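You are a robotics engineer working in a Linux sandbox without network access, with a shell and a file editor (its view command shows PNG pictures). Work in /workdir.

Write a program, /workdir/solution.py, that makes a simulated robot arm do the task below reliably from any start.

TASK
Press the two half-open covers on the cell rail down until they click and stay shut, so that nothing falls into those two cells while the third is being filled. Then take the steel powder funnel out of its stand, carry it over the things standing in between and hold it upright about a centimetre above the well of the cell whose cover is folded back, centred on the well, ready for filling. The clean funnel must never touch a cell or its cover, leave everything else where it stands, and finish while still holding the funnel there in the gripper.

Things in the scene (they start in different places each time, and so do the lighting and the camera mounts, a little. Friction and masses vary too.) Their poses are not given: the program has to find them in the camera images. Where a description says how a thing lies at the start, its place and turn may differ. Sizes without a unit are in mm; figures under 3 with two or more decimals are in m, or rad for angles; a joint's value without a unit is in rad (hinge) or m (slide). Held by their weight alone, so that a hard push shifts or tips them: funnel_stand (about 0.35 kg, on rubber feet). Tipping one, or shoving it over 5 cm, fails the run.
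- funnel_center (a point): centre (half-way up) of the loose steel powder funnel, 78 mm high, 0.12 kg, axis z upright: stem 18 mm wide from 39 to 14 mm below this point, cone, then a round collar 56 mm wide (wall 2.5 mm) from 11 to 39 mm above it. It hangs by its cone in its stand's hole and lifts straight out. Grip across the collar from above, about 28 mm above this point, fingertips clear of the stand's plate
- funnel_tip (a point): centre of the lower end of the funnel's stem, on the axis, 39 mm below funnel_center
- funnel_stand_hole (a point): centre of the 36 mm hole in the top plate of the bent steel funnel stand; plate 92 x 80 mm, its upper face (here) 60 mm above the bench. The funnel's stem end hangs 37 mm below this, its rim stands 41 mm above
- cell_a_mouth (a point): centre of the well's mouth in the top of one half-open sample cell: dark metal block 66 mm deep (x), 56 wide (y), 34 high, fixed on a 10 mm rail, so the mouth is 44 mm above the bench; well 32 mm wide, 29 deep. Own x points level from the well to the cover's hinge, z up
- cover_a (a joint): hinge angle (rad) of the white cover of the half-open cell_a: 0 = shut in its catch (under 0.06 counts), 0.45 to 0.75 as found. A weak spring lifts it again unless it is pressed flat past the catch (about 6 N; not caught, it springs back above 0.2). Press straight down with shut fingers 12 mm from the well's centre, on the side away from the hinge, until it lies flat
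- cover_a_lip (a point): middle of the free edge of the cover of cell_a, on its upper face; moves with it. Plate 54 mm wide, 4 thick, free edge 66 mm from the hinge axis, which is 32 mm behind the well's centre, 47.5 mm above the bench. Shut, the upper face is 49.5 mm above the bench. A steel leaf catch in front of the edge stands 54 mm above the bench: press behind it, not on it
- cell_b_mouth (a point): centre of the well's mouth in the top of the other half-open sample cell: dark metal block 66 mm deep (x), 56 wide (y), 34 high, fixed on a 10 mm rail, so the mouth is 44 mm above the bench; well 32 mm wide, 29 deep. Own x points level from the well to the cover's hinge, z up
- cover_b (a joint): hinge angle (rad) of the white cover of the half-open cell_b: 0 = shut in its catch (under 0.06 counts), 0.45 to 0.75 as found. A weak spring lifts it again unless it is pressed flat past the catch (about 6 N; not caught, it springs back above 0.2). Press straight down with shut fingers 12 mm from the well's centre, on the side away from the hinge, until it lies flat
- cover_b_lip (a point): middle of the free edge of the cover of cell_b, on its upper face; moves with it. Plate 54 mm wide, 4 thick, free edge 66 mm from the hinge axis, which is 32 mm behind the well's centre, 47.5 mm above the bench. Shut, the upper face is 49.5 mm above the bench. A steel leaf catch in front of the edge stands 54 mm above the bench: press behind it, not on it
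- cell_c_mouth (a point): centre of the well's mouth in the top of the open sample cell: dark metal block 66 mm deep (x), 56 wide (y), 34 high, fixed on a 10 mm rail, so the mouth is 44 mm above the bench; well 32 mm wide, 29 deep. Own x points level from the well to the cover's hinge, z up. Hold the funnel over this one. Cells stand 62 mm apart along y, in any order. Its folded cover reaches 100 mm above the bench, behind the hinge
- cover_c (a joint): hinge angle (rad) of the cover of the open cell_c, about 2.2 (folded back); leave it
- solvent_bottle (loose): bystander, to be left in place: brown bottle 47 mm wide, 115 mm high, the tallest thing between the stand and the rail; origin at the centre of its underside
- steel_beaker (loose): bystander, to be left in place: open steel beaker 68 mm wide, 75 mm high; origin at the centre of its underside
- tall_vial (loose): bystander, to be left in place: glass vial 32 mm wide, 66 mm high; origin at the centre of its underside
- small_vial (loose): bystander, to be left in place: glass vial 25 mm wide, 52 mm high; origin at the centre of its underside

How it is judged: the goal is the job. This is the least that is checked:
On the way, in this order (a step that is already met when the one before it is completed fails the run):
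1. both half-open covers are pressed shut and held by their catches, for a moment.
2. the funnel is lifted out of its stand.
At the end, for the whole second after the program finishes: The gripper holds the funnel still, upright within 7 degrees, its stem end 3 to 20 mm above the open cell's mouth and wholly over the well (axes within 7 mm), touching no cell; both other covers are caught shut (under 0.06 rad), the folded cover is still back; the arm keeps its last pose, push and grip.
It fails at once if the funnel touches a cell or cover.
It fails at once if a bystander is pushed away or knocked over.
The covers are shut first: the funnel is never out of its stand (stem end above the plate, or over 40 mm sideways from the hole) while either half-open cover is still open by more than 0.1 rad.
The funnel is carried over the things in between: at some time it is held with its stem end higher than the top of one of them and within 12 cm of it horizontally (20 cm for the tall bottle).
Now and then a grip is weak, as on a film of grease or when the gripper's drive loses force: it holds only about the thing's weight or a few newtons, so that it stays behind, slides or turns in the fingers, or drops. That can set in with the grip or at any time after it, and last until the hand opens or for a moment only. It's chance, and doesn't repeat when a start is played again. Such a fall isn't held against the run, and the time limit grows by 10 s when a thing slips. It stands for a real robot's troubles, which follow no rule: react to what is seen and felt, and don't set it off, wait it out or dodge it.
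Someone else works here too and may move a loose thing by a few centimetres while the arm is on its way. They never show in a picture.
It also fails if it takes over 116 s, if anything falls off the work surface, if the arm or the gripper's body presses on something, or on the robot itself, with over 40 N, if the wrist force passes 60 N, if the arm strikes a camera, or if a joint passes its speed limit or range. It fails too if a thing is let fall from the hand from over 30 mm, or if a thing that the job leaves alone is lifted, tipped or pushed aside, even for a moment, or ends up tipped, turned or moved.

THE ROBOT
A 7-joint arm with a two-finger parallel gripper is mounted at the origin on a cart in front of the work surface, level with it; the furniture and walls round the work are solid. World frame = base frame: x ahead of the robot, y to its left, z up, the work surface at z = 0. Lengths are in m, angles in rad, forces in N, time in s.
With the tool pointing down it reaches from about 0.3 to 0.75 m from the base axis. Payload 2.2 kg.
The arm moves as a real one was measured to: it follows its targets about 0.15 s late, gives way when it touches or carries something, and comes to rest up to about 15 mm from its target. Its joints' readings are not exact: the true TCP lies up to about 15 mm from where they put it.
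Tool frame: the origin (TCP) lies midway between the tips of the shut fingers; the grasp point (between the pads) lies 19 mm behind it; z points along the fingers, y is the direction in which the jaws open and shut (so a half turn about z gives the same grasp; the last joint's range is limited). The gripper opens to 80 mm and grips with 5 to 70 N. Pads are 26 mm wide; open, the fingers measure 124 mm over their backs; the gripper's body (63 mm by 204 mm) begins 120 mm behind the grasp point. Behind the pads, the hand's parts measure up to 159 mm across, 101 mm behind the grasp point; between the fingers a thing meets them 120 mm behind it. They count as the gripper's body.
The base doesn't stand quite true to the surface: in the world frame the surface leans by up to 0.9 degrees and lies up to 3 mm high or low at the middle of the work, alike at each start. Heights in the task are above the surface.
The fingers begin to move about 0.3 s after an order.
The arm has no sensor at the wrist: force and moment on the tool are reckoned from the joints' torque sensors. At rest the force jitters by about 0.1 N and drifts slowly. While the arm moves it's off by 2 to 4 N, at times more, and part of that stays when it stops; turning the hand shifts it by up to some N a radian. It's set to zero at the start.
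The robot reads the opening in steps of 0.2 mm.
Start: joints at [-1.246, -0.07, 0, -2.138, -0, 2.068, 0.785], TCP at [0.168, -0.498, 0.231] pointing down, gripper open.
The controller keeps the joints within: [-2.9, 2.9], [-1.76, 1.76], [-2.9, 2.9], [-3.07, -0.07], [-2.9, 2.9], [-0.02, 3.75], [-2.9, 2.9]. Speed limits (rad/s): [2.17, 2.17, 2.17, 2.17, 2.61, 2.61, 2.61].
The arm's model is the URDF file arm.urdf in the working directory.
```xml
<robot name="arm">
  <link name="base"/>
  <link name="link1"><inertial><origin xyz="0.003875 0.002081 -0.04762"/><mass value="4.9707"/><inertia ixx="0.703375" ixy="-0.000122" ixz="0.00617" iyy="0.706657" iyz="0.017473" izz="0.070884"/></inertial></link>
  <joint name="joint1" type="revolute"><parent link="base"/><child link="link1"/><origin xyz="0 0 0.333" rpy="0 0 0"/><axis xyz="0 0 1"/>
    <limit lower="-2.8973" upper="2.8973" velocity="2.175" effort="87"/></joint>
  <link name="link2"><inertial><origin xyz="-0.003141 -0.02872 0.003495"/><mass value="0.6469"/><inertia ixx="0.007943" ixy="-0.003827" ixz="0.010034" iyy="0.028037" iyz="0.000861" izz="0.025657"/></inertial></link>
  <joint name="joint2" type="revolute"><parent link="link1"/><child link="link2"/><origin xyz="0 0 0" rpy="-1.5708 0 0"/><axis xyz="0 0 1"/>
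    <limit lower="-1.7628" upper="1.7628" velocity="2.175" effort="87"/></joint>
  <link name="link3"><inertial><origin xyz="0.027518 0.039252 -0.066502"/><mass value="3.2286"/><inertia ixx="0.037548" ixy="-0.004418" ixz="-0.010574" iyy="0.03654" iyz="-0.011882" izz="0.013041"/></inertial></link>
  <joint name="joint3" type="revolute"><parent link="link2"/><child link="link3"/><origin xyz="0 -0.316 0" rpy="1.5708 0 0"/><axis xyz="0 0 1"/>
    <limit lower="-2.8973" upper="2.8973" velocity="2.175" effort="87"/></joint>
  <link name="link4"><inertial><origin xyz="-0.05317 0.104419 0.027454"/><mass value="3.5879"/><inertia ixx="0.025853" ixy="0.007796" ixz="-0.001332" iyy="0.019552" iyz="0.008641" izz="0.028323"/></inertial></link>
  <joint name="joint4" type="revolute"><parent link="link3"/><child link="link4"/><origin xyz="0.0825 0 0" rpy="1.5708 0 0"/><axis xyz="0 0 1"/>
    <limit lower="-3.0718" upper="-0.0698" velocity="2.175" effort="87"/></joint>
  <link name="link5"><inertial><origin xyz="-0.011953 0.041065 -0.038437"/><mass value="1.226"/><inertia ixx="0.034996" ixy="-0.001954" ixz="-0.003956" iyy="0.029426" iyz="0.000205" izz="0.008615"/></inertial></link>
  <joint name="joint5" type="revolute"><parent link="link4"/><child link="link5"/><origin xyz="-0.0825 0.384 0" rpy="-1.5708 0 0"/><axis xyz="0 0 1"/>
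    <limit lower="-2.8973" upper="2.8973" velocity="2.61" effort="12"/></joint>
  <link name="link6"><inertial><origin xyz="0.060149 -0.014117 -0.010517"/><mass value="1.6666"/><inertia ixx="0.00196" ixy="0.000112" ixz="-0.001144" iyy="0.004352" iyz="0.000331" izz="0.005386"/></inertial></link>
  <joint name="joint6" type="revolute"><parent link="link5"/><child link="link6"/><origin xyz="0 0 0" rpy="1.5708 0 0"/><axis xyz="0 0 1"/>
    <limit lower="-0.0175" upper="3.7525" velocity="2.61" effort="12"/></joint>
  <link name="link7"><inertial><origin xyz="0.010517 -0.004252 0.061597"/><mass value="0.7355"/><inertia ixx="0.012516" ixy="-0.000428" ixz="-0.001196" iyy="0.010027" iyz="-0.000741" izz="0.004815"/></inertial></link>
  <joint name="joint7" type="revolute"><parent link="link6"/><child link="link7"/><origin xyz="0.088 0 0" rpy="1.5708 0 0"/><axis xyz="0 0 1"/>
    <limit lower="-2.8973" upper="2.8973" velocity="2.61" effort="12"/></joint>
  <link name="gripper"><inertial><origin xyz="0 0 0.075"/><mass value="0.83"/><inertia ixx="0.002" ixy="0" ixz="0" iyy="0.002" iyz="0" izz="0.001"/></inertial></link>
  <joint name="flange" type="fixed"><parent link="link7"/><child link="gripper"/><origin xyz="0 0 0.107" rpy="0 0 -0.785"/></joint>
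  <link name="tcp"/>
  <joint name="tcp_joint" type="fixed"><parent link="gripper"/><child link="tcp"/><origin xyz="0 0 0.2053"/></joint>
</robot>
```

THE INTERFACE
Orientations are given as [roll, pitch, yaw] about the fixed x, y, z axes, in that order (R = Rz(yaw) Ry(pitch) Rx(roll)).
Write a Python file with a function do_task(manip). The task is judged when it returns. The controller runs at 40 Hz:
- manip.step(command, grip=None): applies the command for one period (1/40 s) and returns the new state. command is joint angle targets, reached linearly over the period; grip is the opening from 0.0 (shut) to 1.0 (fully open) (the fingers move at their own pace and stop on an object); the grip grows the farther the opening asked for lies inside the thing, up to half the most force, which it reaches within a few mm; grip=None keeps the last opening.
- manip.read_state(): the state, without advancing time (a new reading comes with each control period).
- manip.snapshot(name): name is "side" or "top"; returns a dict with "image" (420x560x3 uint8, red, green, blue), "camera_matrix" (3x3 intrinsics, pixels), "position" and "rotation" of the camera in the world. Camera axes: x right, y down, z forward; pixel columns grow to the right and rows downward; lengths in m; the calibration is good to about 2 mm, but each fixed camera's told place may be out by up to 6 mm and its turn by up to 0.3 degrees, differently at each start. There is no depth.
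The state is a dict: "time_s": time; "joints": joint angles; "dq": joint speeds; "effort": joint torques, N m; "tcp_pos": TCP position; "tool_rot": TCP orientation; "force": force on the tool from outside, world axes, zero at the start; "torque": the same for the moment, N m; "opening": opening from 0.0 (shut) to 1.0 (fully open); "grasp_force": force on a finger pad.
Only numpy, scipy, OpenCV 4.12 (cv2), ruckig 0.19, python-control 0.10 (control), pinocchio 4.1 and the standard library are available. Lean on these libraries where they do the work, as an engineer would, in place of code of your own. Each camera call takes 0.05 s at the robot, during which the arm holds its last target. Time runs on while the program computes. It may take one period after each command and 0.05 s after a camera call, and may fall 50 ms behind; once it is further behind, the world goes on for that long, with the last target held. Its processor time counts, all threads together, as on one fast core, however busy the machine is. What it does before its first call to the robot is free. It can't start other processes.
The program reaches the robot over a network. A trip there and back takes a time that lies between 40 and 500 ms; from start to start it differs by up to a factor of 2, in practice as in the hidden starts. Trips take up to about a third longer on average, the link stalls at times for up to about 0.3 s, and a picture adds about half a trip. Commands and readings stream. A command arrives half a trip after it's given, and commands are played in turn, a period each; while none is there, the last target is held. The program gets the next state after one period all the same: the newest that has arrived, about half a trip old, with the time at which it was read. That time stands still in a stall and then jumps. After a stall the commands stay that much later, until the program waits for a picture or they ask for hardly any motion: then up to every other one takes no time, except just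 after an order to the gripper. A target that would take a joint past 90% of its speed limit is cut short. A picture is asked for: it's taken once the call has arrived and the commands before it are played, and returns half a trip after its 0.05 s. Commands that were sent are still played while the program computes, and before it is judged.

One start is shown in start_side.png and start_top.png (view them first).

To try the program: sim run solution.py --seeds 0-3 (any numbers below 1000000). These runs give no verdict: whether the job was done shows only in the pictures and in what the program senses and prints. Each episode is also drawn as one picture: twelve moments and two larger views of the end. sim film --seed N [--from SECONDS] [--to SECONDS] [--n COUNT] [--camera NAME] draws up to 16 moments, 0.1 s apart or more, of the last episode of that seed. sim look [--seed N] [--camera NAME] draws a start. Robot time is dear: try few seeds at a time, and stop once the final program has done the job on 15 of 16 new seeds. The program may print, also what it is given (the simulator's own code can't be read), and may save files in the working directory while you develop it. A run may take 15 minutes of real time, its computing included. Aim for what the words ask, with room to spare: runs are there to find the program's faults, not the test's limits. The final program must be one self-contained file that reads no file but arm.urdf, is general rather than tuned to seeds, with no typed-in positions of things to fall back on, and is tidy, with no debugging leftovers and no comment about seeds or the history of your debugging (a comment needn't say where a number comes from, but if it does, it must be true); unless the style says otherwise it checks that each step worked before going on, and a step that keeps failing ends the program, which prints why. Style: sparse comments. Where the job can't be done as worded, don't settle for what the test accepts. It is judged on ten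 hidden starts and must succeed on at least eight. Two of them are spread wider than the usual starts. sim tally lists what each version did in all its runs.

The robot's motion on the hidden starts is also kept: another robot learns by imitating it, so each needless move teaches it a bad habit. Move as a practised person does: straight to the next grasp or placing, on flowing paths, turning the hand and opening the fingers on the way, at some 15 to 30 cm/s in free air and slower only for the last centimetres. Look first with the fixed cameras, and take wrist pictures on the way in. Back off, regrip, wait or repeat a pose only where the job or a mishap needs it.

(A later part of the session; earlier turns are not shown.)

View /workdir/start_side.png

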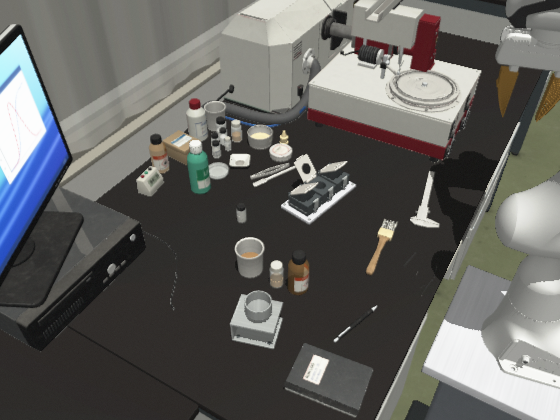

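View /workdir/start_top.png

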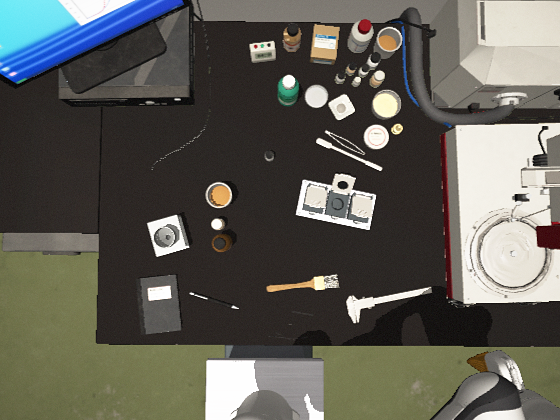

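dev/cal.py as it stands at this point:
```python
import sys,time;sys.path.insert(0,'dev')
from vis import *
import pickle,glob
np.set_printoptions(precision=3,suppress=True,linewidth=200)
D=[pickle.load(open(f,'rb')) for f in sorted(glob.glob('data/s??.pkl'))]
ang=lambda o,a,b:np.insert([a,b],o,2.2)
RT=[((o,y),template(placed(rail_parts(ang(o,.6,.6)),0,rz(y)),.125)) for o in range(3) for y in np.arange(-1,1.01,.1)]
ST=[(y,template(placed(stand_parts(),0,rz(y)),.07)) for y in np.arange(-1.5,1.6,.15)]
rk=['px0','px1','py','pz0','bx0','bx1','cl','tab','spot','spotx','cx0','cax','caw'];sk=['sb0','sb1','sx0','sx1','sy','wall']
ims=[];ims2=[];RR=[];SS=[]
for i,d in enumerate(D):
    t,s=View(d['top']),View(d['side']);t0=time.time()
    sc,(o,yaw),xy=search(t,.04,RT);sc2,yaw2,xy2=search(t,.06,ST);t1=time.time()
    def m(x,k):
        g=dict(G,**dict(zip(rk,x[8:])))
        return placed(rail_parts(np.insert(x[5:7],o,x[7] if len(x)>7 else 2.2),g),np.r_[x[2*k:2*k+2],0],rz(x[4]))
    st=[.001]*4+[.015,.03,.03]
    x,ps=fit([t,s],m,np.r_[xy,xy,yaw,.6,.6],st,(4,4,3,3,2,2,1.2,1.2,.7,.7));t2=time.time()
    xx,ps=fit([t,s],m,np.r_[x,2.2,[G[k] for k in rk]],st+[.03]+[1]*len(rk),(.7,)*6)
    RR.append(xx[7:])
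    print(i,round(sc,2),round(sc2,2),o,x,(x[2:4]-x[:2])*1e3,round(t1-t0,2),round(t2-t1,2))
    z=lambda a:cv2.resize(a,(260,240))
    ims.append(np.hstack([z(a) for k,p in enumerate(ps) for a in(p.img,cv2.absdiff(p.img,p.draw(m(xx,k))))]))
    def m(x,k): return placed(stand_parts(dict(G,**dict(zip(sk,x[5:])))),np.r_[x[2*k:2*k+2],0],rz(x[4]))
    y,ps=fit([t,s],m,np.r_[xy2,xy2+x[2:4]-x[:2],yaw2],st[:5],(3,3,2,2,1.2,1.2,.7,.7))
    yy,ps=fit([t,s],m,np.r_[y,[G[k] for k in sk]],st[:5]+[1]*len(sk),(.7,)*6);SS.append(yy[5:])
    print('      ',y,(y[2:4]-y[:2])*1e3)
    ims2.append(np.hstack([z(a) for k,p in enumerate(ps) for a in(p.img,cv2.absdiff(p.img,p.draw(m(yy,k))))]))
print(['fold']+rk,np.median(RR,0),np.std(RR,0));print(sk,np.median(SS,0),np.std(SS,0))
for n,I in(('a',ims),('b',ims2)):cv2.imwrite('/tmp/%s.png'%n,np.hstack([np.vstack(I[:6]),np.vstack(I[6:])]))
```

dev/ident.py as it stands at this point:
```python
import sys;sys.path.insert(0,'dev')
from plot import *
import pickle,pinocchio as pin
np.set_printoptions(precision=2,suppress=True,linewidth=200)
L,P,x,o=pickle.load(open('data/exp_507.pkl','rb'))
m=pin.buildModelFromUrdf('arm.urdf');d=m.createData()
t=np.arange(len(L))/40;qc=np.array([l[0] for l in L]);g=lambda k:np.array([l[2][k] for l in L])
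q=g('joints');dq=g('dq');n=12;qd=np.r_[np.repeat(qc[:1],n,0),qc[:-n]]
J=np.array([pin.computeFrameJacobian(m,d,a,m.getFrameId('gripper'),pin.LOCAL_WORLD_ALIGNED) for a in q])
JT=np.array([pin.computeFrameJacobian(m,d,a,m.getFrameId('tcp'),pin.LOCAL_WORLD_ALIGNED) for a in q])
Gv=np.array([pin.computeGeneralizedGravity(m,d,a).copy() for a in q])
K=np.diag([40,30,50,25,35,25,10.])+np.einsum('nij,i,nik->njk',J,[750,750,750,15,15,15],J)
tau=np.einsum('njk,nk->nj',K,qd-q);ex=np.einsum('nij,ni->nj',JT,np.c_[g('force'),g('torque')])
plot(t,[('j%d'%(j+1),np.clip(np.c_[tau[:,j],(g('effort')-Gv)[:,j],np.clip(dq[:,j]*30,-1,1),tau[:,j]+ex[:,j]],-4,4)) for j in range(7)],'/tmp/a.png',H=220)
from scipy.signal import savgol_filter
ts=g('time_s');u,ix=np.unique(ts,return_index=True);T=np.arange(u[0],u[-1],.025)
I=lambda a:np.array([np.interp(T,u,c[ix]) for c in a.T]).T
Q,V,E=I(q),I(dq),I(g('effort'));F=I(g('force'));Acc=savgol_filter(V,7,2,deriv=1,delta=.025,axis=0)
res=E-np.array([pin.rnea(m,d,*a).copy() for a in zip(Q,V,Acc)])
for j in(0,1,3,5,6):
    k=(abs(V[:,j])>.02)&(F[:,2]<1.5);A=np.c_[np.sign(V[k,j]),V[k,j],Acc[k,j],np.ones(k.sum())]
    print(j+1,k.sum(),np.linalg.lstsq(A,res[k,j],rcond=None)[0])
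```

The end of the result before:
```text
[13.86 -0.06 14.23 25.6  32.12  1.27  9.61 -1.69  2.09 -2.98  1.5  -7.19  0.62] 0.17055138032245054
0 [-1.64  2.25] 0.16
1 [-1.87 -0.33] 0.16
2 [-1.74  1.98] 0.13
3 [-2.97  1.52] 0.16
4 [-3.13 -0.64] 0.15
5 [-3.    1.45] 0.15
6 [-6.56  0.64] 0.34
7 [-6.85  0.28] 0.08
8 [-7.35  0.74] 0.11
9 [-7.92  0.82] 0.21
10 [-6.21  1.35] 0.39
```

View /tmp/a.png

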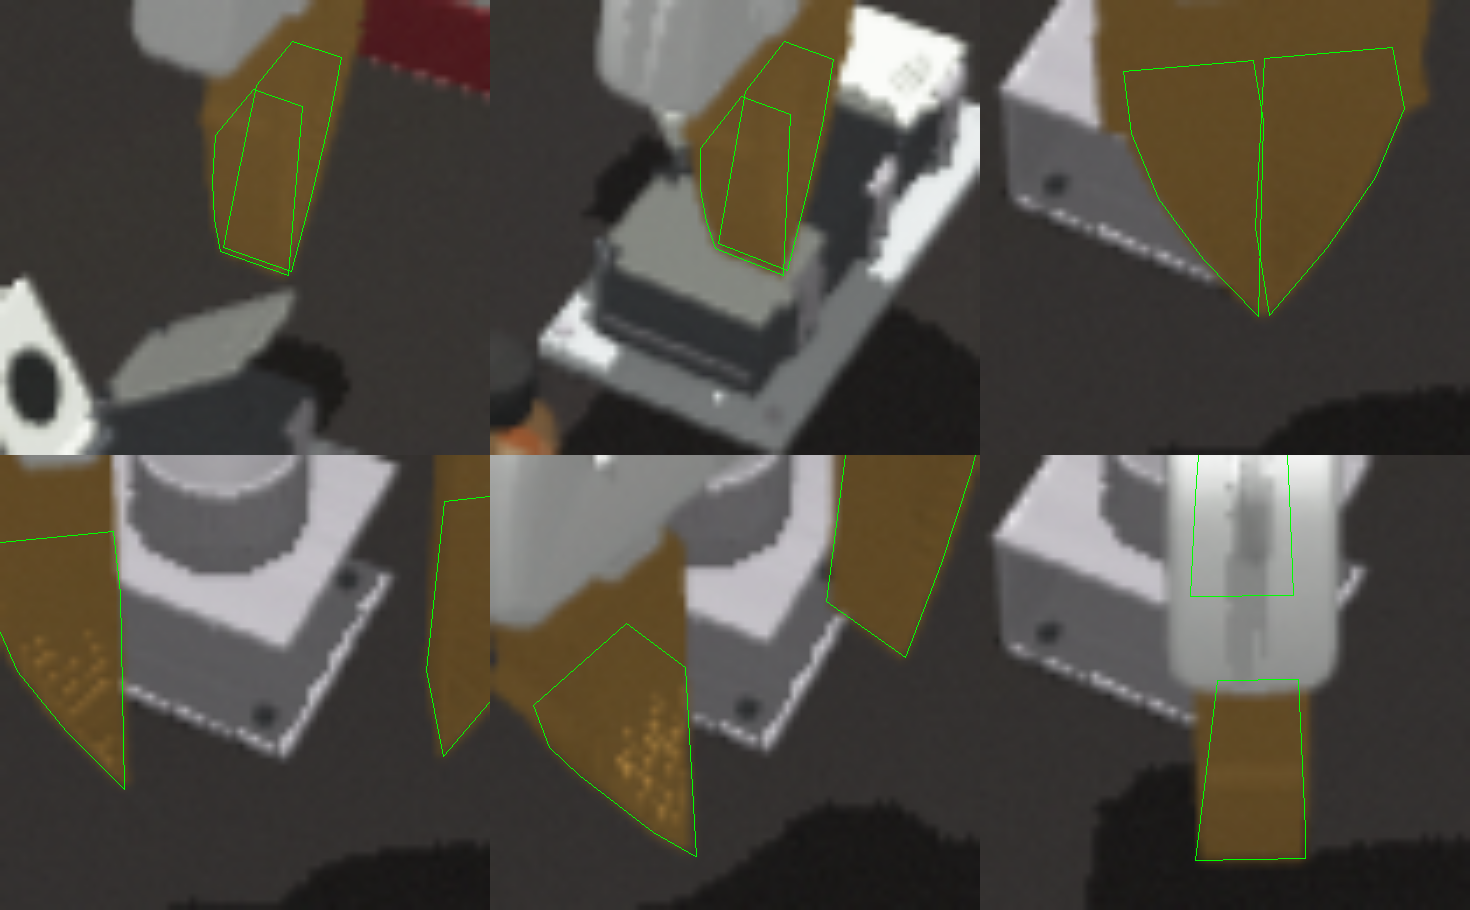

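```bash
cd /workdir; cat > solution.py <<'E'
"""Shut the two half-open covers, then hold the funnel over the open cell.

Everything is located in the side camera's own frame, by the known heights above the bench.
The fingers are sighted in the same pictures, so the camera's and the arm's errors cancel;
the one thing a single view cannot give, the fingers' height, is felt on the shut covers.
"""
import cv2
import numpy as np
import pinocchio as pin
import ruckig
from scipy.spatial.transform import Rotation

cv2.setNumThreads(1)

MM = 1e-3
DT = 1 / 40
UP = np.array([0.0, 0.0, 1.0])

CELL_PITCH = 62 * MM
MOUTH_Z = 44 * MM
SHUT_COVER_Z = 49.5 * MM
FOLDED = 2.2
FUNNEL_IN_STAND_Z = 62 * MM
TIP_BELOW_CENTRE = 39 * MM
GRASP_POINT = 19 * MM
GRIP_HEIGHT = 26 * MM       # grasp point above the funnel's centre
COLLAR_OPENING = 56 / 80
TALLEST = 115 * MM
HOLD_GAP = 11 * MM

JOINT_STIFFNESS = np.diag([40.0, 30, 50, 25, 35, 25, 10])
JOINT_DAMPING = np.diag([4.0, 6, 5, 5, 3, 2, 1])
FLANGE_STIFFNESS = np.diag([750.0, 750, 750, 15, 15, 15])
FLANGE_DAMPING = np.diag([37.0, 37, 37, 2, 2, 2])
FRICTION = np.array([0.8, 1.6, 0.8, 1.0, 0.5, 0.65, 0.35])
FLEX = 0.11 * MM            # per newton; the joint readings miss it


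class Failure(Exception):
    pass


def turn(axis, angle):
    return Rotation.from_euler(axis, angle).as_matrix()


def hand_down(yaw):
    return turn("z", yaw) @ np.diag([1.0, -1.0, -1.0])


def at_height(point, z):
    return np.array([point[0], point[1], z])


# ---------------------------------------------------------------- shapes
# A shape is a list of (corners of a convex piece, material), in painting order.

def box(x0, x1, y0, y1, z0, z1):
    return np.array([[x, y, z] for x in (x0, x1) for y in (y0, y1) for z in (z0, z1)]) * MM


def arc(radius, z, angles):
    return np.c_[radius * np.cos(angles), radius * np.sin(angles), np.full(len(angles), z)] * MM


def disc(radius, z, x=0, y=0):
    return arc(radius, z, np.radians(np.arange(0, 360, 15))) + np.array([x, y, 0]) * MM


def placed(shape, pos, rot):
    return [(corners @ rot.T + pos, material) for corners, material in shape]


def rail_shape(cover_angles):
    shape = [(box(-50, 48, -103, 103, 2, 10), "edge"), (box(-50, 48, -103, 103, 10, 10), "plate")]
    for y in (-62, 0, 62):
        shape += [(box(-33, 33, y - 28, y + 28, 10, 44), "block"),
                  (box(-33, 33, y - 28, y + 28, 44, 44), f"block {y}"),
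                  (disc(16, 44, 0, y), f"block well {y}"),
                  (box(-40, -38, y - 9, y + 9, 20, 54), "catch")]
    for y, angle in zip((-62, 0, 62), cover_angles):
        cover = [(box(-63, 2, -27, 27, -2, 2), f"cover {y}"), (box(-67, -60, -14, 14, -2, 2), f"cover {y}")]
        if angle > np.pi / 2:
            cover.append((disc(15, -2.5, -31), "seal"))
        shape += placed(cover, np.array([32, y, 47.5]) * MM, turn("y", angle))
    return shape


def funnel_shape():
    return [(np.r_[disc(9, -39), disc(9, -14)], "steel stem"),
            (np.r_[disc(9, -14), disc(28, 11), disc(28, 39)], "steel collar"),
            (disc(28, 39), "steel rim"), (disc(25.5, 39), "steel bore")]


def stand_shape():
    return [(box(-43, 49, -40, 40, 2, 5), "steel foot"), (box(46, 49, -40, 40, 2, 60), "steel wall"),
            (box(-43, 49, -40, 40, 57, 60), "plate"),
            *placed(funnel_shape()[1:], FUNNEL_IN_STAND_Z * UP, np.eye(3))]


def finger_shape(opening, length):
    heights = np.linspace(0, length, 4)
    backs = np.interp(heights, [0, 25, 50, 75, 120], [1.5, 15, 26, 35, 41])
    outline = [(0, 0), (0, length), *zip(backs, heights)]
    return [(np.array([[x, side * (40 * opening + t), -h] for x in (-13, 13) for t, h in outline]) * MM, "finger")
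            for side in (1, -1)]


HAND_SHAPE = [(box(-34, 34, -104, 104, -220, -135), "hand"), (np.r_[disc(60, -215), disc(60, -420)], "hand")]
NOMINAL_GREY = {"edge": 230, "plate": 230, "cover": 230, "catch": 200, "steel": 130, "block": 85, "seal": 20}


def nominal_greys(shape):
    return {material: NOMINAL_GREY[material.split()[0]] for _, material in shape}


# ---------------------------------------------------------------- vision

OVERSAMPLE = 4
MAP_STEP = 4 * MM
MAP_X, MAP_Y = np.meshgrid(np.arange(0.22, 0.92, MAP_STEP), np.arange(-0.5, 0.62, MAP_STEP))


class View:
    def __init__(self, shot):
        self.image = np.asarray(shot["image"])
        self.pos = np.array(shot["position"])
        self.to_pixels = Rotation.from_euler("xyz", shot["rotation"]).as_matrix() @ np.transpose(shot["camera_matrix"])
        self.grey = cv2.cvtColor(self.image, cv2.COLOR_RGB2GRAY)
        red, green, blue = cv2.split(self.image.astype(np.float32))
        self.orange = np.clip(np.minimum(red - blue, 1.6 * (green - blue)), 0, 70)

    def project(self, points):
        p = (points - self.pos) @ self.to_pixels
        return p[..., :2] / p[..., 2:]

    def point_at(self, pixel, z):
        ray = np.linalg.solve(self.to_pixels.T, [*pixel, 1.0])
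        return self.pos + ray * (z - self.pos[2]) / ray[2]

    def bench_map(self, channel, z):
        pixels = self.project(np.dstack([MAP_X, MAP_Y, np.full_like(MAP_X, z)])).astype(np.float32)
        return cv2.remap(cv2.GaussianBlur(channel, (0, 0), 0.8), pixels, None, cv2.INTER_LINEAR)

    def end_on_yaw(self, point):
        """The hand's yaw at which its jaws open along the line of sight."""
        sight = point - self.pos
        return np.arctan2(sight[1], sight[0]) + np.pi / 2


class Patch:
    """The part of a picture round a shape, with means to paint shapes in the same place."""

    def __init__(self, view, shape, margin):
        pixels = view.project(np.concatenate([corners for corners, _ in shape]))
        self.view = view
        self.corner = np.maximum(pixels.min(0).astype(int) - margin, 0)
        end = np.minimum(pixels.max(0).astype(int) + margin + 1, view.grey.shape[::-1])
        self.size = tuple(int(n) for n in end - self.corner)
        if min(self.size) < 2 * margin:
            raise Failure("what should be looked at lies outside the picture")

    def crop(self, channel):
        (u, v), (width, height) = self.corner, self.size
        return channel[v:v + height, u:u + width]

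    def paint_fine(self, shape, greys=None, ground=0):
        canvas = np.full((self.size[1] * OVERSAMPLE, self.size[0] * OVERSAMPLE), ground, np.uint8)
        pixels = self.view.project(np.concatenate([corners for corners, _ in shape]))
        pixels = np.round(((pixels - self.corner + 0.5) * OVERSAMPLE - 0.5) * 16).astype(np.int32)
        start = 0
        for corners, material in shape:
            outline = cv2.convexHull(pixels[start:start + len(corners)])
            cv2.fillConvexPoly(canvas, outline, float(greys[material] if greys else 1), shift=4)
            start += len(corners)
        return canvas

    def paint(self, shape, greys, ground):
        return cv2.resize(self.paint_fine(shape, greys, ground), self.size, interpolation=cv2.INTER_AREA)

    def clear_of(self, shape):
        if not shape:
            return np.ones(self.size[::-1], bool)
        covered = self.paint_fine(shape)[OVERSAMPLE // 2::OVERSAMPLE, OVERSAMPLE // 2::OVERSAMPLE]
        return cv2.dilate(covered, np.ones((3, 3), np.uint8)) == 0

    def greys(self, shape, visible):
        ids = {material: i + 1 for i, (_, material) in enumerate(shape)}
        labels = self.paint_fine(shape, ids)[OVERSAMPLE // 2::OVERSAMPLE, OVERSAMPLE // 2::OVERSAMPLE][visible]
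        seen = self.crop(self.view.grey)[visible]
        greys = nominal_greys(shape)
        greys.update({material: np.median(seen[labels == i]) for material, i in ids.items() if (labels == i).any()})
        return greys, np.median(seen[labels == 0])


def unshadowed(grey):
    return np.minimum(grey, 115).astype(np.float32)


def fit_shape(view, shape_of, guess, steps, hidden_by=(), blurs=(3, 2, 2, 1.2, 1.2, 0.7, 0.7)):
    """Robust coarse-to-fine Gauss-Newton fit of a painted shape to the picture."""
    x, steps = np.array(guess, float), np.array(steps)
    patch = Patch(view, shape_of(x), 8)
    visible, seen = patch.clear_of(hidden_by), patch.crop(view.grey)
    for blur in blurs:
        greys, ground = patch.greys(shape_of(x), visible)

        def misfit(params):
            painted = patch.paint(shape_of(params), greys, ground).astype(np.float32)
            return cv2.GaussianBlur((painted - seen) * visible, (0, 0), blur).ravel()

        error = misfit(x)
        slopes = np.array([(misfit(x + d) - misfit(x - d)) / 2 for d in np.diag(steps)])
        weighted = slopes / (1 + (error / 30) ** 2)
        x -= steps * np.clip(1.3 * np.linalg.solve(weighted @ slopes.T + 200 * np.eye(len(x)), weighted @ error), -4, 4)
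    return x


def slide_shape(view, shape, pos, reach, hidden_by=()):
    """Where the shape, now at pos, best matches the picture within reach pixels, and how well."""
    tight, wide = Patch(view, shape, 3), Patch(view, shape, 3 + reach)
    template = unshadowed(tight.paint(shape, nominal_greys(shape), 50))
    seen = unshadowed(wide.crop(view.grey))
    seen[~wide.clear_of(hidden_by)] = 80
    _, score, _, best = cv2.minMaxLoc(cv2.matchTemplate(seen, template, cv2.TM_CCOEFF_NORMED))
    return view.point_at(view.project(pos) + wide.corner + best - tight.corner, pos[2]), score


def plan_template(shape, half_width, greys, ground):
    half = int(half_width / MAP_STEP)
    canvas = np.full(((2 * half + 1) * OVERSAMPLE,) * 2, ground, np.uint8)
    for corners, material in shape:
        outline = np.round((corners[:, :2] / MAP_STEP + half + 0.5) * OVERSAMPLE).astype(np.int32)
        cv2.fillConvexPoly(canvas, cv2.convexHull(outline), greys[material])
    return cv2.resize(canvas, (2 * half + 1,) * 2, interpolation=cv2.INTER_AREA)


def turned_templates(shape, half_width, yaws):
    return {yaw: plan_template(placed(shape, 0, turn("z", yaw)), half_width, nominal_greys(shape), 40) for yaw in yaws}


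def search_map(bench_map, templates):
    found = []
    for key, template in templates.items():
        _, score, _, (u, v) = cv2.minMaxLoc(cv2.matchTemplate(bench_map, template, cv2.TM_CCOEFF_NORMED))
        centre = v + len(template) // 2, u + len(template) // 2
        found.append((score, key, np.array([MAP_X[centre], MAP_Y[centre], 0.0])))
    return max(found, key=lambda item: item[0])


class Scene:
    def __init__(self):
        self.rail_templates = [turned_templates(rail_shape(np.insert([0.6, 0.6], cell, FOLDED)), 0.125,
                                                np.arange(-1.2, 1.21, 0.1)) for cell in range(3)]
        self.stand_templates = turned_templates(stand_shape(), 0.072, np.arange(-1.5, 1.6, 0.15))
        self.bottle_template = plan_template([(disc(23.5, 0), "glass"), (disc(14, 0), "cap")], 0.036,
                                             {"glass": 60, "cap": 0}, 0)

    def survey(self, top, side):
        self.empty_view = side
        self.find_rail(top, side)
        self.find_stand(top, side)
        _, _, self.bottle = search_map(top.bench_map(top.orange.astype(np.uint8), 0.09), {0: self.bottle_template})

    def find_rail(self, top, side):
        bench_map = top.bench_map(top.grey, 0.04)
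        found = [search_map(bench_map, templates) for templates in self.rail_templates]
        self.open_cell = int(np.argmax([item[0] for item in found]))
        score, yaw, pos = found[self.open_cell]
        if score < 0.6:
            raise Failure("the cell rail is not in the top picture")

        def shape_of(x):
            return placed(rail_shape(np.insert(x[3:], self.open_cell, FOLDED)), at_height(x, 0), turn("z", x[2]))

        steps = [MM, MM, 0.015, 0.03, 0.03]
        x = fit_shape(top, shape_of, [*pos[:2], yaw, 0.6, 0.6], steps, blurs=(3, 2, 1.2, 0.7))
        pos, score = slide_shape(side, shape_of(x), at_height(x, 0.04), 12)
        if score < 0.4:
            raise Failure("the cell rail is not in the side picture")
        x = fit_shape(side, shape_of, [*pos[:2], *x[2:]], steps, blurs=(2, 1.2, 1.2, 0.7, 0.7))
        self.rail_pos, self.rail_yaw = at_height(x, 0), x[2]

    def find_stand(self, top, side):
        score, self.stand_yaw, self.stand_pos = search_map(top.bench_map(top.grey, 0.06), self.stand_templates)
        if score < 0.6:
            raise Failure("the funnel stand is not in the top picture")
        self.track_stand(side, 14)

    def track_stand(self, side, reach, hidden_by=()):
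        def shape_of(x):
            return placed(stand_shape(), at_height(x, 0), turn("z", x[2]))

        shape = shape_of([*self.stand_pos[:2], self.stand_yaw])
        pos, score = slide_shape(side, shape, at_height(self.stand_pos, 0.06), reach, hidden_by)
        if score < 0.45:
            raise Failure("the funnel stand is not in the side picture")
        x = fit_shape(side, shape_of, [*pos[:2], self.stand_yaw], [MM, MM, 0.03], hidden_by)
        self.stand_pos, self.stand_yaw = at_height(x, 0), x[2]

    def on_cell(self, cell, x, z):
        return self.rail_pos + turn("z", self.rail_yaw) @ [x, (cell - 1) * CELL_PITCH, z]

    def cover_angles(self, side, hidden_by):
        angles = np.insert([0.0, 0.0], self.open_cell, FOLDED)

        def shape():
            return placed(rail_shape(angles), self.rail_pos, turn("z", self.rail_yaw))

        patch = Patch(side, shape(), 16)
        visible, seen = patch.clear_of(hidden_by), unshadowed(patch.crop(side.grey))
        greys = {material: 60 if material.startswith("block") else grey
                 for material, grey in nominal_greys(shape()).items()}
        for cell in (2, 1, 0):
            if cell != self.open_cell:
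                misfits = {}
                for angles[cell] in np.arange(0, 0.85, 0.07):
                    misfits[angles[cell]] = np.abs(patch.paint(shape(), greys, 50).clip(0, 115) - seen)[visible].sum()
                angles[cell] = min(misfits, key=misfits.get)
        return angles


def sight_fingers(view, empty_view, pos, rot, opening, reach, hidden_by=()):
    """The pixel at which the TCP, expected at pos, really shows."""
    tips = placed(finger_shape(opening, 40), pos, rot)
    tight, wide = Patch(view, tips, 4), Patch(view, tips, 4 + reach)
    near_tips = cv2.dilate(tight.paint_fine(tips), np.ones((5 * OVERSAMPLE + 1,) * 2, np.uint8))
    near_tips[tight.paint_fine(placed(HAND_SHAPE, pos, rot) + list(hidden_by)) > 0] = 0
    template = near_tips * (2 * tight.paint_fine(placed(finger_shape(opening, 75), pos, rot)).astype(np.float32) - 1)

    seen, behind = wide.crop(view.orange), wide.crop(empty_view.orange)
    evidence = np.clip(seen / 33 - 1, -1, 1)
    evidence[(behind > 20) & (seen > 20)] = 0
    evidence = cv2.resize(evidence, None, fx=OVERSAMPLE, fy=OVERSAMPLE)
    _, score, _, best = cv2.minMaxLoc(cv2.matchTemplate(evidence, template, cv2.TM_CCORR))
    if score < 0.5 * near_tips.sum():
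        raise Failure("the fingers are not in the side picture")
    return view.project(pos) + wide.corner + np.array(best) / OVERSAMPLE - tight.corner


def funnel_outline(view, pos, rot):
    """Points along the funnel's visible edges, and the edges' normals, in the picture."""
    eye = rot.T @ (view.pos - pos)
    facing = np.arctan2(eye[1], eye[0])
    front = facing + np.linspace(-np.pi / 2, np.pi / 2, 17)
    curves = [arc(9, -39, front[::2]), arc(28, 11, front), arc(28, 39, front + np.pi), arc(28, 39, front)]
    for flank in front[[0, -1], None]:
        curves += [np.linspace(arc(9, -38, flank)[0], arc(9, -22, flank)[0], 7),
                   np.linspace(arc(28, 12, flank)[0], arc(28, 38, flank)[0], 9)]
    curves = [view.project(curve @ rot.T + pos) for curve in curves]
    along = np.concatenate([np.gradient(curve, axis=0) for curve in curves])
    return np.concatenate(curves), along[:, ::-1] * [1, -1] / np.linalg.norm(along, axis=1, keepdims=True)


def held_pose(hold):
    """The funnel's pose in the tool frame; hold is (shift across the pads, depth of the grip, turn about the jaws)."""
    rot = turn("y", hold[2]) @ hand_down(0)
    return np.array([hold[0], 0, hold[1] - GRASP_POINT]) - rot @ UP * GRIP_HEIGHT, rot


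def sight_funnel(view, pos, rot, opening):
    """How the funnel sits in the hand at (pos, rot), and how clearly its edges show there (0 to 1)."""
    fingers = placed(finger_shape(opening, 120), pos, rot)
    near_finger = min(fingers, key=lambda piece: np.linalg.norm(piece[0][0] - view.pos))
    patch = Patch(view, placed(funnel_shape(), pos, np.eye(3)), 32)
    visible = patch.clear_of([near_finger] + placed(HAND_SHAPE, pos, rot))
    blue = np.log(cv2.GaussianBlur(patch.crop(view.image[..., 2]).astype(np.float32), (0, 0), 0.5) + 30)
    field = np.dstack([*np.gradient(blue)[::-1], np.ones_like(blue)]) * visible[..., None].astype(np.float32)

    def best_of(shifts, depths, tilts):
        grid = np.array(np.meshgrid(shifts, depths)).reshape(2, -1).T
        moves = view.project(pos + grid @ rot[:, [0, 2]].T) - view.project(pos)
        found = []
        for tilt in tilts:
            centre, turned = held_pose([0, 0, tilt])
            points, normals = funnel_outline(view, pos + rot @ centre, rot @ turned)
            pixels = (points + moves[:, None] - patch.corner).astype(np.float32)
            samples = cv2.remap(field, pixels, None, cv2.INTER_LINEAR)
            edges = np.tanh(np.abs((samples[..., :2] * normals).sum(2)) / 0.15)
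            scores = edges.sum(1) / (samples[..., 2].sum(1) + 10)
            found.append((np.array([*grid[scores.argmax()], tilt]), scores.max()))
        return max(found, key=lambda item: item[1] - 0.2 * abs(item[0][2]))

    hold, _ = best_of(np.arange(-14, 14.1, 2) * MM, np.arange(-12, 32.1, 2) * MM, np.arange(-0.42, 0.43, 0.06))
    fine = np.linspace(-1, 1, 11)
    return best_of(hold[0] + 3 * MM * fine, hold[1] + 3 * MM * fine, hold[2] + 0.075 * fine)


# ---------------------------------------------------------------- motion

def travel_profile(distance, speed, end_speed):
    """Distance covered after each period of a jerk-limited move."""
    spec = ruckig.InputParameter(1)
    spec.target_position, spec.target_velocity = [distance], [end_speed]
    spec.max_velocity, spec.max_acceleration, spec.max_jerk = [speed], [0.7], [4.0]
    spec.minimum_duration = None if end_speed else 0.5
    trajectory = ruckig.Trajectory(1)
    ruckig.Ruckig(1).calculate(spec, trajectory)
    times = np.linspace(0, trajectory.duration, max(int(np.ceil(trajectory.duration / DT)), 1) + 1)
    return np.array([trajectory.at_time(t)[0][0] for t in times[1:]])


class Arm:
    """Streams smooth tool paths, with the targets led so as to cancel lag and joint friction."""

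    def __init__(self, manip):
        self.model = pin.buildModelFromUrdf("arm.urdf")
        self.model.gravity.setZero()
        self.data = self.model.createData()
        self.tcp, self.flange = self.model.getFrameId("tcp"), self.model.getFrameId("gripper")
        self.manip = manip
        self.offset = np.zeros(3)   # true TCP less the one the joint readings give
        self.grip = None
        self.command = np.array(manip.read_state()["joints"])
        self.anchor()

    def jacobian(self, q, frame):
        return pin.computeFrameJacobian(self.model, self.data, q, frame, pin.LOCAL_WORLD_ALIGNED)

    def gains(self, q):
        jac = self.jacobian(q, self.flange)
        return JOINT_STIFFNESS + jac.T @ FLANGE_STIFFNESS @ jac, JOINT_DAMPING + jac.T @ FLANGE_DAMPING @ jac

    def anchor(self):
        """Let the next path start from where the arm has come to rest, with no jump in the command."""
        self.state = self.manip.read_state()
        self.q, self.dq, self.ddq = np.array(self.state["joints"]), np.zeros(7), np.zeros(7)
        self.bias = self.gains(self.q)[0] @ (self.command - self.q)
        self.path_pos = np.array(self.state["tcp_pos"])
        self.path_rot = self.rot

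    @property
    def pos(self):
        return self.state["tcp_pos"] + self.offset

    @property
    def rot(self):
        return Rotation.from_euler("xyz", self.state["tool_rot"]).as_matrix()

    def outline(self):
        return placed(finger_shape(self.state["opening"], 120) + HAND_SHAPE, self.pos, self.rot)

    def servo(self, pos, rot):
        q, driven = self.q.copy(), [0, 1, 3, 4, 5, 6]
        for _ in range(3):
            jac = self.jacobian(q, self.tcp)[:, driven]
            pose = pin.updateFramePlacement(self.model, self.data, self.tcp)
            error = np.r_[pos - pose.translation, pin.log3(rot @ pose.rotation.T)]
            q[driven] += np.linalg.solve(jac.T @ jac + 1e-5 * np.eye(6), jac.T @ error)
        if np.any(q < self.model.lowerPositionLimit + 0.05) or np.any(q > self.model.upperPositionLimit - 0.05):
            raise Failure("the path leaves the arm's reach")
        dq = (q - self.q) / DT
        self.ddq += 0.6 * (np.clip((dq - self.dq) / DT, -3, 3) - self.ddq)
        self.bias += (FRICTION * np.sign(dq) - self.bias) * np.minimum(np.abs(dq) * DT / 1e-3, 0.3)
        stiffness, damping = self.gains(q)
        torque = self.bias + damping @ dq + pin.rnea(self.model, self.data, q, dq, self.ddq)
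        self.command = q + np.linalg.solve(stiffness, torque)
        self.q, self.dq, self.path_pos, self.path_rot = q, dq, pos, rot
        self.state = self.manip.step(self.command, self.grip)

    def hold(self, seconds):
        for _ in range(round(seconds / DT)):
            self.servo(self.path_pos, self.path_rot)

    def move(self, legs, rot=None, end_speed=0.0, stop_if=None):
        """Follow legs of (point, top speed, distance short of the point at which the next leg sets in).

        The hand turns to rot over the longest leg. Returns False if stop_if() cut the move short.
        """
        origin, last, begin, pieces = self.path_pos, self.path_pos, 0, []
        spin = np.zeros(3) if rot is None else pin.log3(rot @ self.path_rot.T)
        points = [point - self.offset for point, _, _ in legs]
        lengths = np.maximum(np.linalg.norm(np.diff([origin, *points], axis=0), axis=1), 1e-6)
        for i, (point, (_, speed, blend)) in enumerate(zip(points, legs)):
            leg_spin = spin * (i == lengths.argmax())
            distance = max(lengths[i], 0.2 * np.linalg.norm(leg_spin))
            share = travel_profile(distance, speed, end_speed * (i == len(legs) - 1)) / distance
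            finish = max([start + len(steps) for start, steps in pieces], default=0)
            begin = max(begin, finish - len(share))
            pieces.append((begin, np.outer(np.diff(share, prepend=0), np.r_[point - last, leg_spin])))
            begin += int(np.argmax((1 - share) * lengths[i] <= blend + 1e-9)) + 1
            last = point
        path = np.zeros((pieces[-1][0] + len(pieces[-1][1]), 6))
        for start, steps in pieces:
            path[start:start + len(steps)] += steps
        first_rot = self.path_rot
        for sample in np.cumsum(path, axis=0):
            self.servo(origin + sample[:3], pin.exp3(sample[3:]) @ first_rot)
            if stop_if and stop_if():
                self.brake()
                return False
        return True

    def brake(self):
        velocity = self.jacobian(self.q, self.tcp) @ self.dq
        for share in np.linspace(1, 0, 3 + int(np.linalg.norm(velocity[:3]) / 0.025))[1:]:
            step = velocity * share * DT
            self.servo(self.path_pos + step[:3], pin.exp3(step[3:]) @ self.path_rot)

    def look(self, name="side"):
        self.hold(0.1)
        view = View(self.manip.snapshot(name))
        self.anchor()
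        return view

    def press(self, force, lowest):
        """Sink until the surface below stops yielding under about this force; False if there is none."""
        jac = self.jacobian(self.q, self.tcp)[2]
        lead = force * jac @ np.linalg.solve(self.gains(self.q)[0], jac)
        speed, heights = PRESS_SPEED, []
        for _ in range(round(6 / DT)):
            heights.append((self.state["time_s"], self.state["tcp_pos"][2]))
            room = self.path_pos[2] - (heights[-1][1] - lead)
            speed += 0.3 * (np.clip(room / 0.12, 0, PRESS_SPEED) - speed)
            self.servo(self.path_pos - speed * DT * UP, self.path_rot)
            earlier = [z for time, z in heights if time < heights[-1][0] - 0.2]
            still = earlier and abs(earlier[-1] - heights[-1][1]) < 0.4 * MM
            if self.state["force"][2] > 2 * force or (still and self.state["force"][2] > 0.75 * force):
                return True
            if self.pos[2] < lowest:
                break
        return False

    def close_on(self):
        self.grip = 0.0
        readings = []
        for _ in range(round(3 / DT)):
            self.hold(DT)
            readings.append((self.state["time_s"], self.state["opening"]))
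            earlier = [opening for time, opening in readings if time < readings[-1][0] - 0.1]
            if earlier and earlier[-1] < 0.95 and abs(earlier[-1] - readings[-1][1]) < 0.004:
                return


# ---------------------------------------------------------------- the job

FAST, SLOW, PRESS_SPEED = 0.28, 0.1, 0.04
TRAVEL_Z = TALLEST + 45 * MM
ABOVE_COVERS_Z = 120 * MM
ABOVE_FUNNEL_Z = 135 * MM
CARRY_Z = TALLEST + 85 * MM
ATTEMPTS = 3


class Job:
    def __init__(self, manip):
        self.scene = Scene()
        self.arm = Arm(manip)
        top, self.side = View(manip.snapshot("top")), View(manip.snapshot("side"))
        self.scene.survey(top, self.side)
        self.hold = np.zeros(3)

    def note(self, text):
        print(f"{self.arm.state['time_s']:5.1f} s  {text}")

    def look_at_hand(self, reach, hidden_by=()):
        arm = self.arm
        self.side = arm.look()
        pixel = sight_fingers(self.side, self.scene.empty_view, arm.pos, arm.rot, arm.state["opening"], reach, hidden_by)
        self.sighting = pixel, np.array(arm.state["tcp_pos"])
        self.set_height_error(arm.offset[2])

    def set_height_error(self, error):
        pixel, reported = self.sighting
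        self.arm.offset = self.side.point_at(pixel, reported[2] + error) - reported

    def shut_covers(self):
        arm, scene = self.arm, self.scene
        cells = [cell for cell in range(3) if cell != scene.open_cell]
        rot = hand_down(min(scene.rail_yaw, self.side.end_on_yaw(scene.rail_pos) - 0.35))
        first = scene.on_cell(cells[0], -12 * MM, ABOVE_COVERS_Z)
        arm.grip = 0.0
        arm.move([(at_height(first, arm.pos[2]), FAST, 0.15), (first, FAST, 0)], rot)
        self.look_at_hand(16)
        for attempt in range(ATTEMPTS):
            for cell in cells:
                self.press_cover(cell, 20 + 5 * attempt)
            arm.move([(at_height(arm.pos, TRAVEL_Z + 15 * MM), FAST, 0)])
            self.look_at_hand(8)
            angles = scene.cover_angles(self.side, arm.outline())
            self.note(f"cover angles {np.round(angles, 2)}, hand offset {np.round(arm.offset / MM, 1)} mm")
            cells = [cell for cell in range(3) if cell != scene.open_cell and angles[cell] > 0.17]
            if not cells:
                self.rail_offset = arm.offset
                return
        raise Failure("a cover does not stay shut")

    def press_cover(self, cell, force):
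        arm = self.arm
        spot = self.scene.on_cell(cell, -12 * MM, SHUT_COVER_Z + 22 * MM)
        legs = [(spot, 1.5 * SLOW, 0)]
        if np.linalg.norm((spot - arm.pos)[:2]) > CELL_PITCH / 2:
            legs = [(at_height(arm.pos, ABOVE_COVERS_Z), FAST, 0.03), (at_height(spot, ABOVE_COVERS_Z), FAST, 0.02), *legs]
        arm.move(legs, end_speed=PRESS_SPEED)
        if not arm.press(force, SHUT_COVER_Z - 22 * MM):
            arm.move([(at_height(arm.pos, ABOVE_COVERS_Z), SLOW, 0)])
            raise Failure("no cover was felt under the fingers")
        arm.anchor()
        self.set_height_error(SHUT_COVER_Z - arm.state["tcp_pos"][2] - FLEX * arm.state["force"][2])
        self.note(f"pressed cover {cell} with {arm.state['force'][2]:.0f} N, hand offset {np.round(arm.offset / MM, 1)} mm")

    def grasp_rot(self):
        """Jaws aslant to the line of sight, so that the camera sees both fingers and the funnel, and clear of the bottle."""
        to_bottle = self.scene.bottle - self.scene.stand_pos
        options = []
        for slant in np.radians([45, 30, 60, 75, 90, -45]):
            rot = hand_down(self.side.end_on_yaw(self.scene.stand_pos) - slant)
            x, y, _ = np.abs(rot.T @ to_bottle)
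            options.append((min(np.hypot(max(x - 13 * MM, 0), max(y - 60 * MM, 0)), 50 * MM), rot))
        return max(options, key=lambda option: option[0])[1]

    def fetch_funnel(self):
        arm, scene = self.arm, self.scene
        grasp_z = FUNNEL_IN_STAND_Z + GRIP_HEIGHT - GRASP_POINT
        arm.grip = 1.0
        arm.move([(at_height(scene.stand_pos, TRAVEL_Z), FAST, 0.04), (at_height(scene.stand_pos, ABOVE_FUNNEL_Z), FAST, 0)],
                 self.grasp_rot())
        self.look_at_hand(10)
        before = scene.stand_pos
        scene.track_stand(self.side, 40, arm.outline())
        self.note(f"stand shift {np.round((scene.stand_pos - before) / MM, 1)}, hand offset {np.round(arm.offset / MM, 1)} mm")
        resting = arm.state["force"][2]
        arm.move([(at_height(scene.stand_pos, ABOVE_FUNNEL_Z - 10 * MM), FAST, 0.015), (at_height(scene.stand_pos, grasp_z), SLOW, 0)],
                 self.grasp_rot(), stop_if=lambda: arm.state["force"][2] - resting > 8)
        arm.close_on()
        self.note(f"gripped {arm.state['opening']:.3f} {arm.state['grasp_force']:.1f} N, off {np.round((arm.pos - at_height(scene.stand_pos, grasp_z)) / MM, 1)}")
        arm.move([(at_height(scene.stand_pos, CARRY_Z), 0.2, 0)])
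        self.look_at_funnel()

    def look_at_funnel(self):
        arm = self.arm
        centre, turned = held_pose(self.hold)
        self.look_at_hand(8, placed(funnel_shape(), arm.pos + arm.rot @ centre, arm.rot @ turned))
        self.hold, score = sight_funnel(self.side, arm.pos, arm.rot, arm.state["opening"])
        self.note(f"hold {np.round(self.hold / MM, 1)} score {score:.2f}, hand offset {np.round(arm.offset / MM, 1)} mm {arm.state['grasp_force']:.1f} N")

    def hand_pose_for(self, tip, yaw):
        centre, turned = held_pose(self.hold)
        rot = turn("z", yaw) @ turned.T
        return tip + TIP_BELOW_CENTRE * UP - rot @ centre, rot

    def present_funnel(self):
        arm, scene = self.arm, self.scene
        goal = scene.on_cell(scene.open_cell, 0, MOUTH_Z + HOLD_GAP)
        yaw = self.side.end_on_yaw(goal) - np.radians(45)
        arm.offset = self.rail_offset
        pos, rot = self.hand_pose_for(goal + 22 * MM * UP, yaw)
        arm.move([(at_height(pos, CARRY_Z), FAST, 0.03), (pos, 0.2, 0)], rot)
        for _ in range(5):
            self.look_at_funnel()
            centre, turned = held_pose(self.hold)
            axis = arm.rot @ turned @ UP
            miss = arm.pos + arm.rot @ centre - TIP_BELOW_CENTRE * axis - goal
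            lean = np.degrees(np.arccos(min(axis[2], 1)))
            self.note(f"stem end off by {np.round(miss / MM, 1)} mm, leaning {lean:.1f} degrees")
            if np.linalg.norm(miss[:2]) < 2.5 * MM and abs(miss[2]) < 3.5 * MM and lean < 3.5:
                return
            pos, rot = self.hand_pose_for(goal, yaw)
            arm.move([(pos, SLOW / 2, 0)], rot)
        raise Failure("the funnel does not settle over the well")


def do_task(manip):
    try:
        job = Job(manip)
        job.shut_covers()
        job.fetch_funnel()
        job.present_funnel()
    except Failure as failure:
        print(f"Stopped: {failure}.")
E
cat > dev/wrap.py <<'E'

import pickle as _pk, sys as _sys
_task=do_task
class _Rec:
    def __init__(s,m): s.m=m;s.L=[];s.P=[]
    def read_state(s): return s.m.read_state()
    def step(s,c,grip=None):
        st=s.m.step(c,grip);a=_sys._getframe(1).f_locals['self'];s.L.append((np.array(c),a.q.copy(),np.array(a.path_pos),grip,st));return st
    def snapshot(s,n):
        d=s.m.snapshot(n);a=_sys._getframe(1).f_locals['self'];s.P.append((n,d,s.m.read_state(),len(s.L),np.array(getattr(a,'offset',np.zeros(3)))));return d
def do_task(manip):
    r=_Rec(manip)
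    try: _task(r)
    finally:
        import time
        n='/workdir/data/run_%04d_%d.pkl'%(r.P[0][1]['position'][0]*1e5%1e4,time.time()%1e5);print(n)
        _pk.dump((r.L,r.P),open(n,'wb'))
E
cat > dev/go.sh <<'E'
cd /workdir; cat solution.py dev/wrap.py > dev/logged.py; sim run dev/logged.py --seeds $1
E
cat > dev/off.py <<'E'
import sys,time;sys.path.insert(0,'.')
from solution import *
import pickle,glob
np.set_printoptions(precision=3,suppress=True,linewidth=200)
sc=Scene()
for f in sorted(glob.glob('data/s??.pkl')):
    d=pickle.load(open(f,'rb'));t0=time.time();t,s=View(d['top']),View(d['side']);sc.survey(t,s);t1=time.time()
    print(f,sc.open_cell,sc.rail_pos[:2],round(sc.rail_yaw,3),sc.stand_pos[:2],round(sc.stand_yaw,2),sc.bottle[:2],t.project(at_height(sc.bottle,.09)).round(),sc.cover_angles(s,()),round(t1-t0,2))
L,P,x,o=pickle.load(open('data/exp_507.pkl','rb'))
e=View(P[0]['side']);sc.survey(View(P[0]['top']),e)
for d in P[1:]:
    v=View(d['side']);st=d['state'];R=Rotation.from_euler('xyz',st['tool_rot']).as_matrix();t0=time.time()
    try:px=sight_fingers(v,e,st['tcp_pos'],R,st['opening'],16)
    except Failure as f: print(f);continue
    print((v.point_at(px,st['tcp_pos'][2]-.002)-st['tcp_pos'])*1e3,round(time.time()-t0,3),sc.cover_angles(v,placed(finger_shape(0,120)+HAND_SHAPE,st['tcp_pos'],R)))
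E
python3 dev/off.py
```

```text
data/s00.pkl 1 [ 0.475 -0.187] -0.293 [0.608 0.325] -0.59 [0.48  0.112] [235. 243.] [0.56 2.2  0.7 ] 0.15
data/s01.pkl 2 [ 0.47  -0.113] 0.021 [0.596 0.354] 0.53 [0.432 0.096] [235. 250.] [0.63 0.7  2.2 ] 0.15
data/s02.pkl 2 [ 0.607 -0.134] -0.208 [0.545 0.249] -0.49 [0.488 0.108] [233. 234.] [0.56 0.7  2.2 ] 0.15
data/s03.pkl 1 [ 0.51  -0.166] 0.004 [0.519 0.188] 0.09 [0.516 0.052] [254. 221.] [0.7  2.2  0.63] 0.14
data/s04.pkl 2 [ 0.519 -0.156] -0.013 [0.541 0.331] -0.5 [0.516 0.084] [238. 232.] [0.56 0.63 2.2 ] 0.16
data/s05.pkl 1 [0.469 0.022] -0.157 [0.658 0.202] -0.26 [0.528 0.2  ] [196. 221.] [0.7  2.2  0.56] 0.15
data/s06.pkl 1 [ 0.631 -0.057] 0.206 [0.51  0.136] -0.15 [0.452 0.044] [252. 244.] [0.49 2.2  0.63] 0.16
data/s07.pkl 0 [ 0.486 -0.06 ] -0.128 [0.623 0.28 ] -0.33 [0.528 0.1  ] [225. 216.] [2.2  0.7  0.63] 0.15
data/s08.pkl 0 [ 0.554 -0.212] -0.146 [0.485 0.309] 0.35 [0.456 0.1  ] [232. 250.] [2.2  0.56 0.56] 0.15
data/s09.pkl 0 [ 0.56  -0.084] -0.253 [0.583 0.202] 0.33 [0.484 0.108] [238. 237.] [2.2 0.7 0.7] 0.16
data/s10.pkl 1 [ 0.649 -0.003] -0.094 [0.48  0.185] -0.42 [0.432 0.096] [230. 255.] [0.56 2.2  0.56] 0.16
data/s11.pkl 2 [ 0.486 -0.235] 0.002 [0.603 0.261] -0.57 [0.476 0.124] [225. 244.] [0.7  0.56 2.2 ] 0.15
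[-2.358  2.909 -2.   ] 0.002 [0.7  2.2  0.63]
[-2.244 -0.518 -2.   ] 0.001 [0.   2.2  0.63]
[-1.923  1.981 -2.   ] 0.001 [0.   2.2  0.63]
[-3.235  1.872 -2.   ] 0.001 [0.   2.2  0.63]
[-3.584 -0.384 -2.   ] 0.001 [0.  2.2 0. ]
[-3.236  1.872 -2.   ] 0.001 [0.  2.2 0. ]
[33.801 -4.515 -2.   ] 0.002 [0.07 2.2  0.84]
[-7.461  0.8   -2.   ] 0.003 [0.07 2.2  0.84]
[-7.75   1.266 -2.   ] 0.005 [0.07 2.2  0.84]
[-8.129  1.025 -2.   ] 0.005 [0.07 2.2  0.84]
[-5.531  1.991 -2.   ] 0.003 [0.07 2.2  0.84]
```

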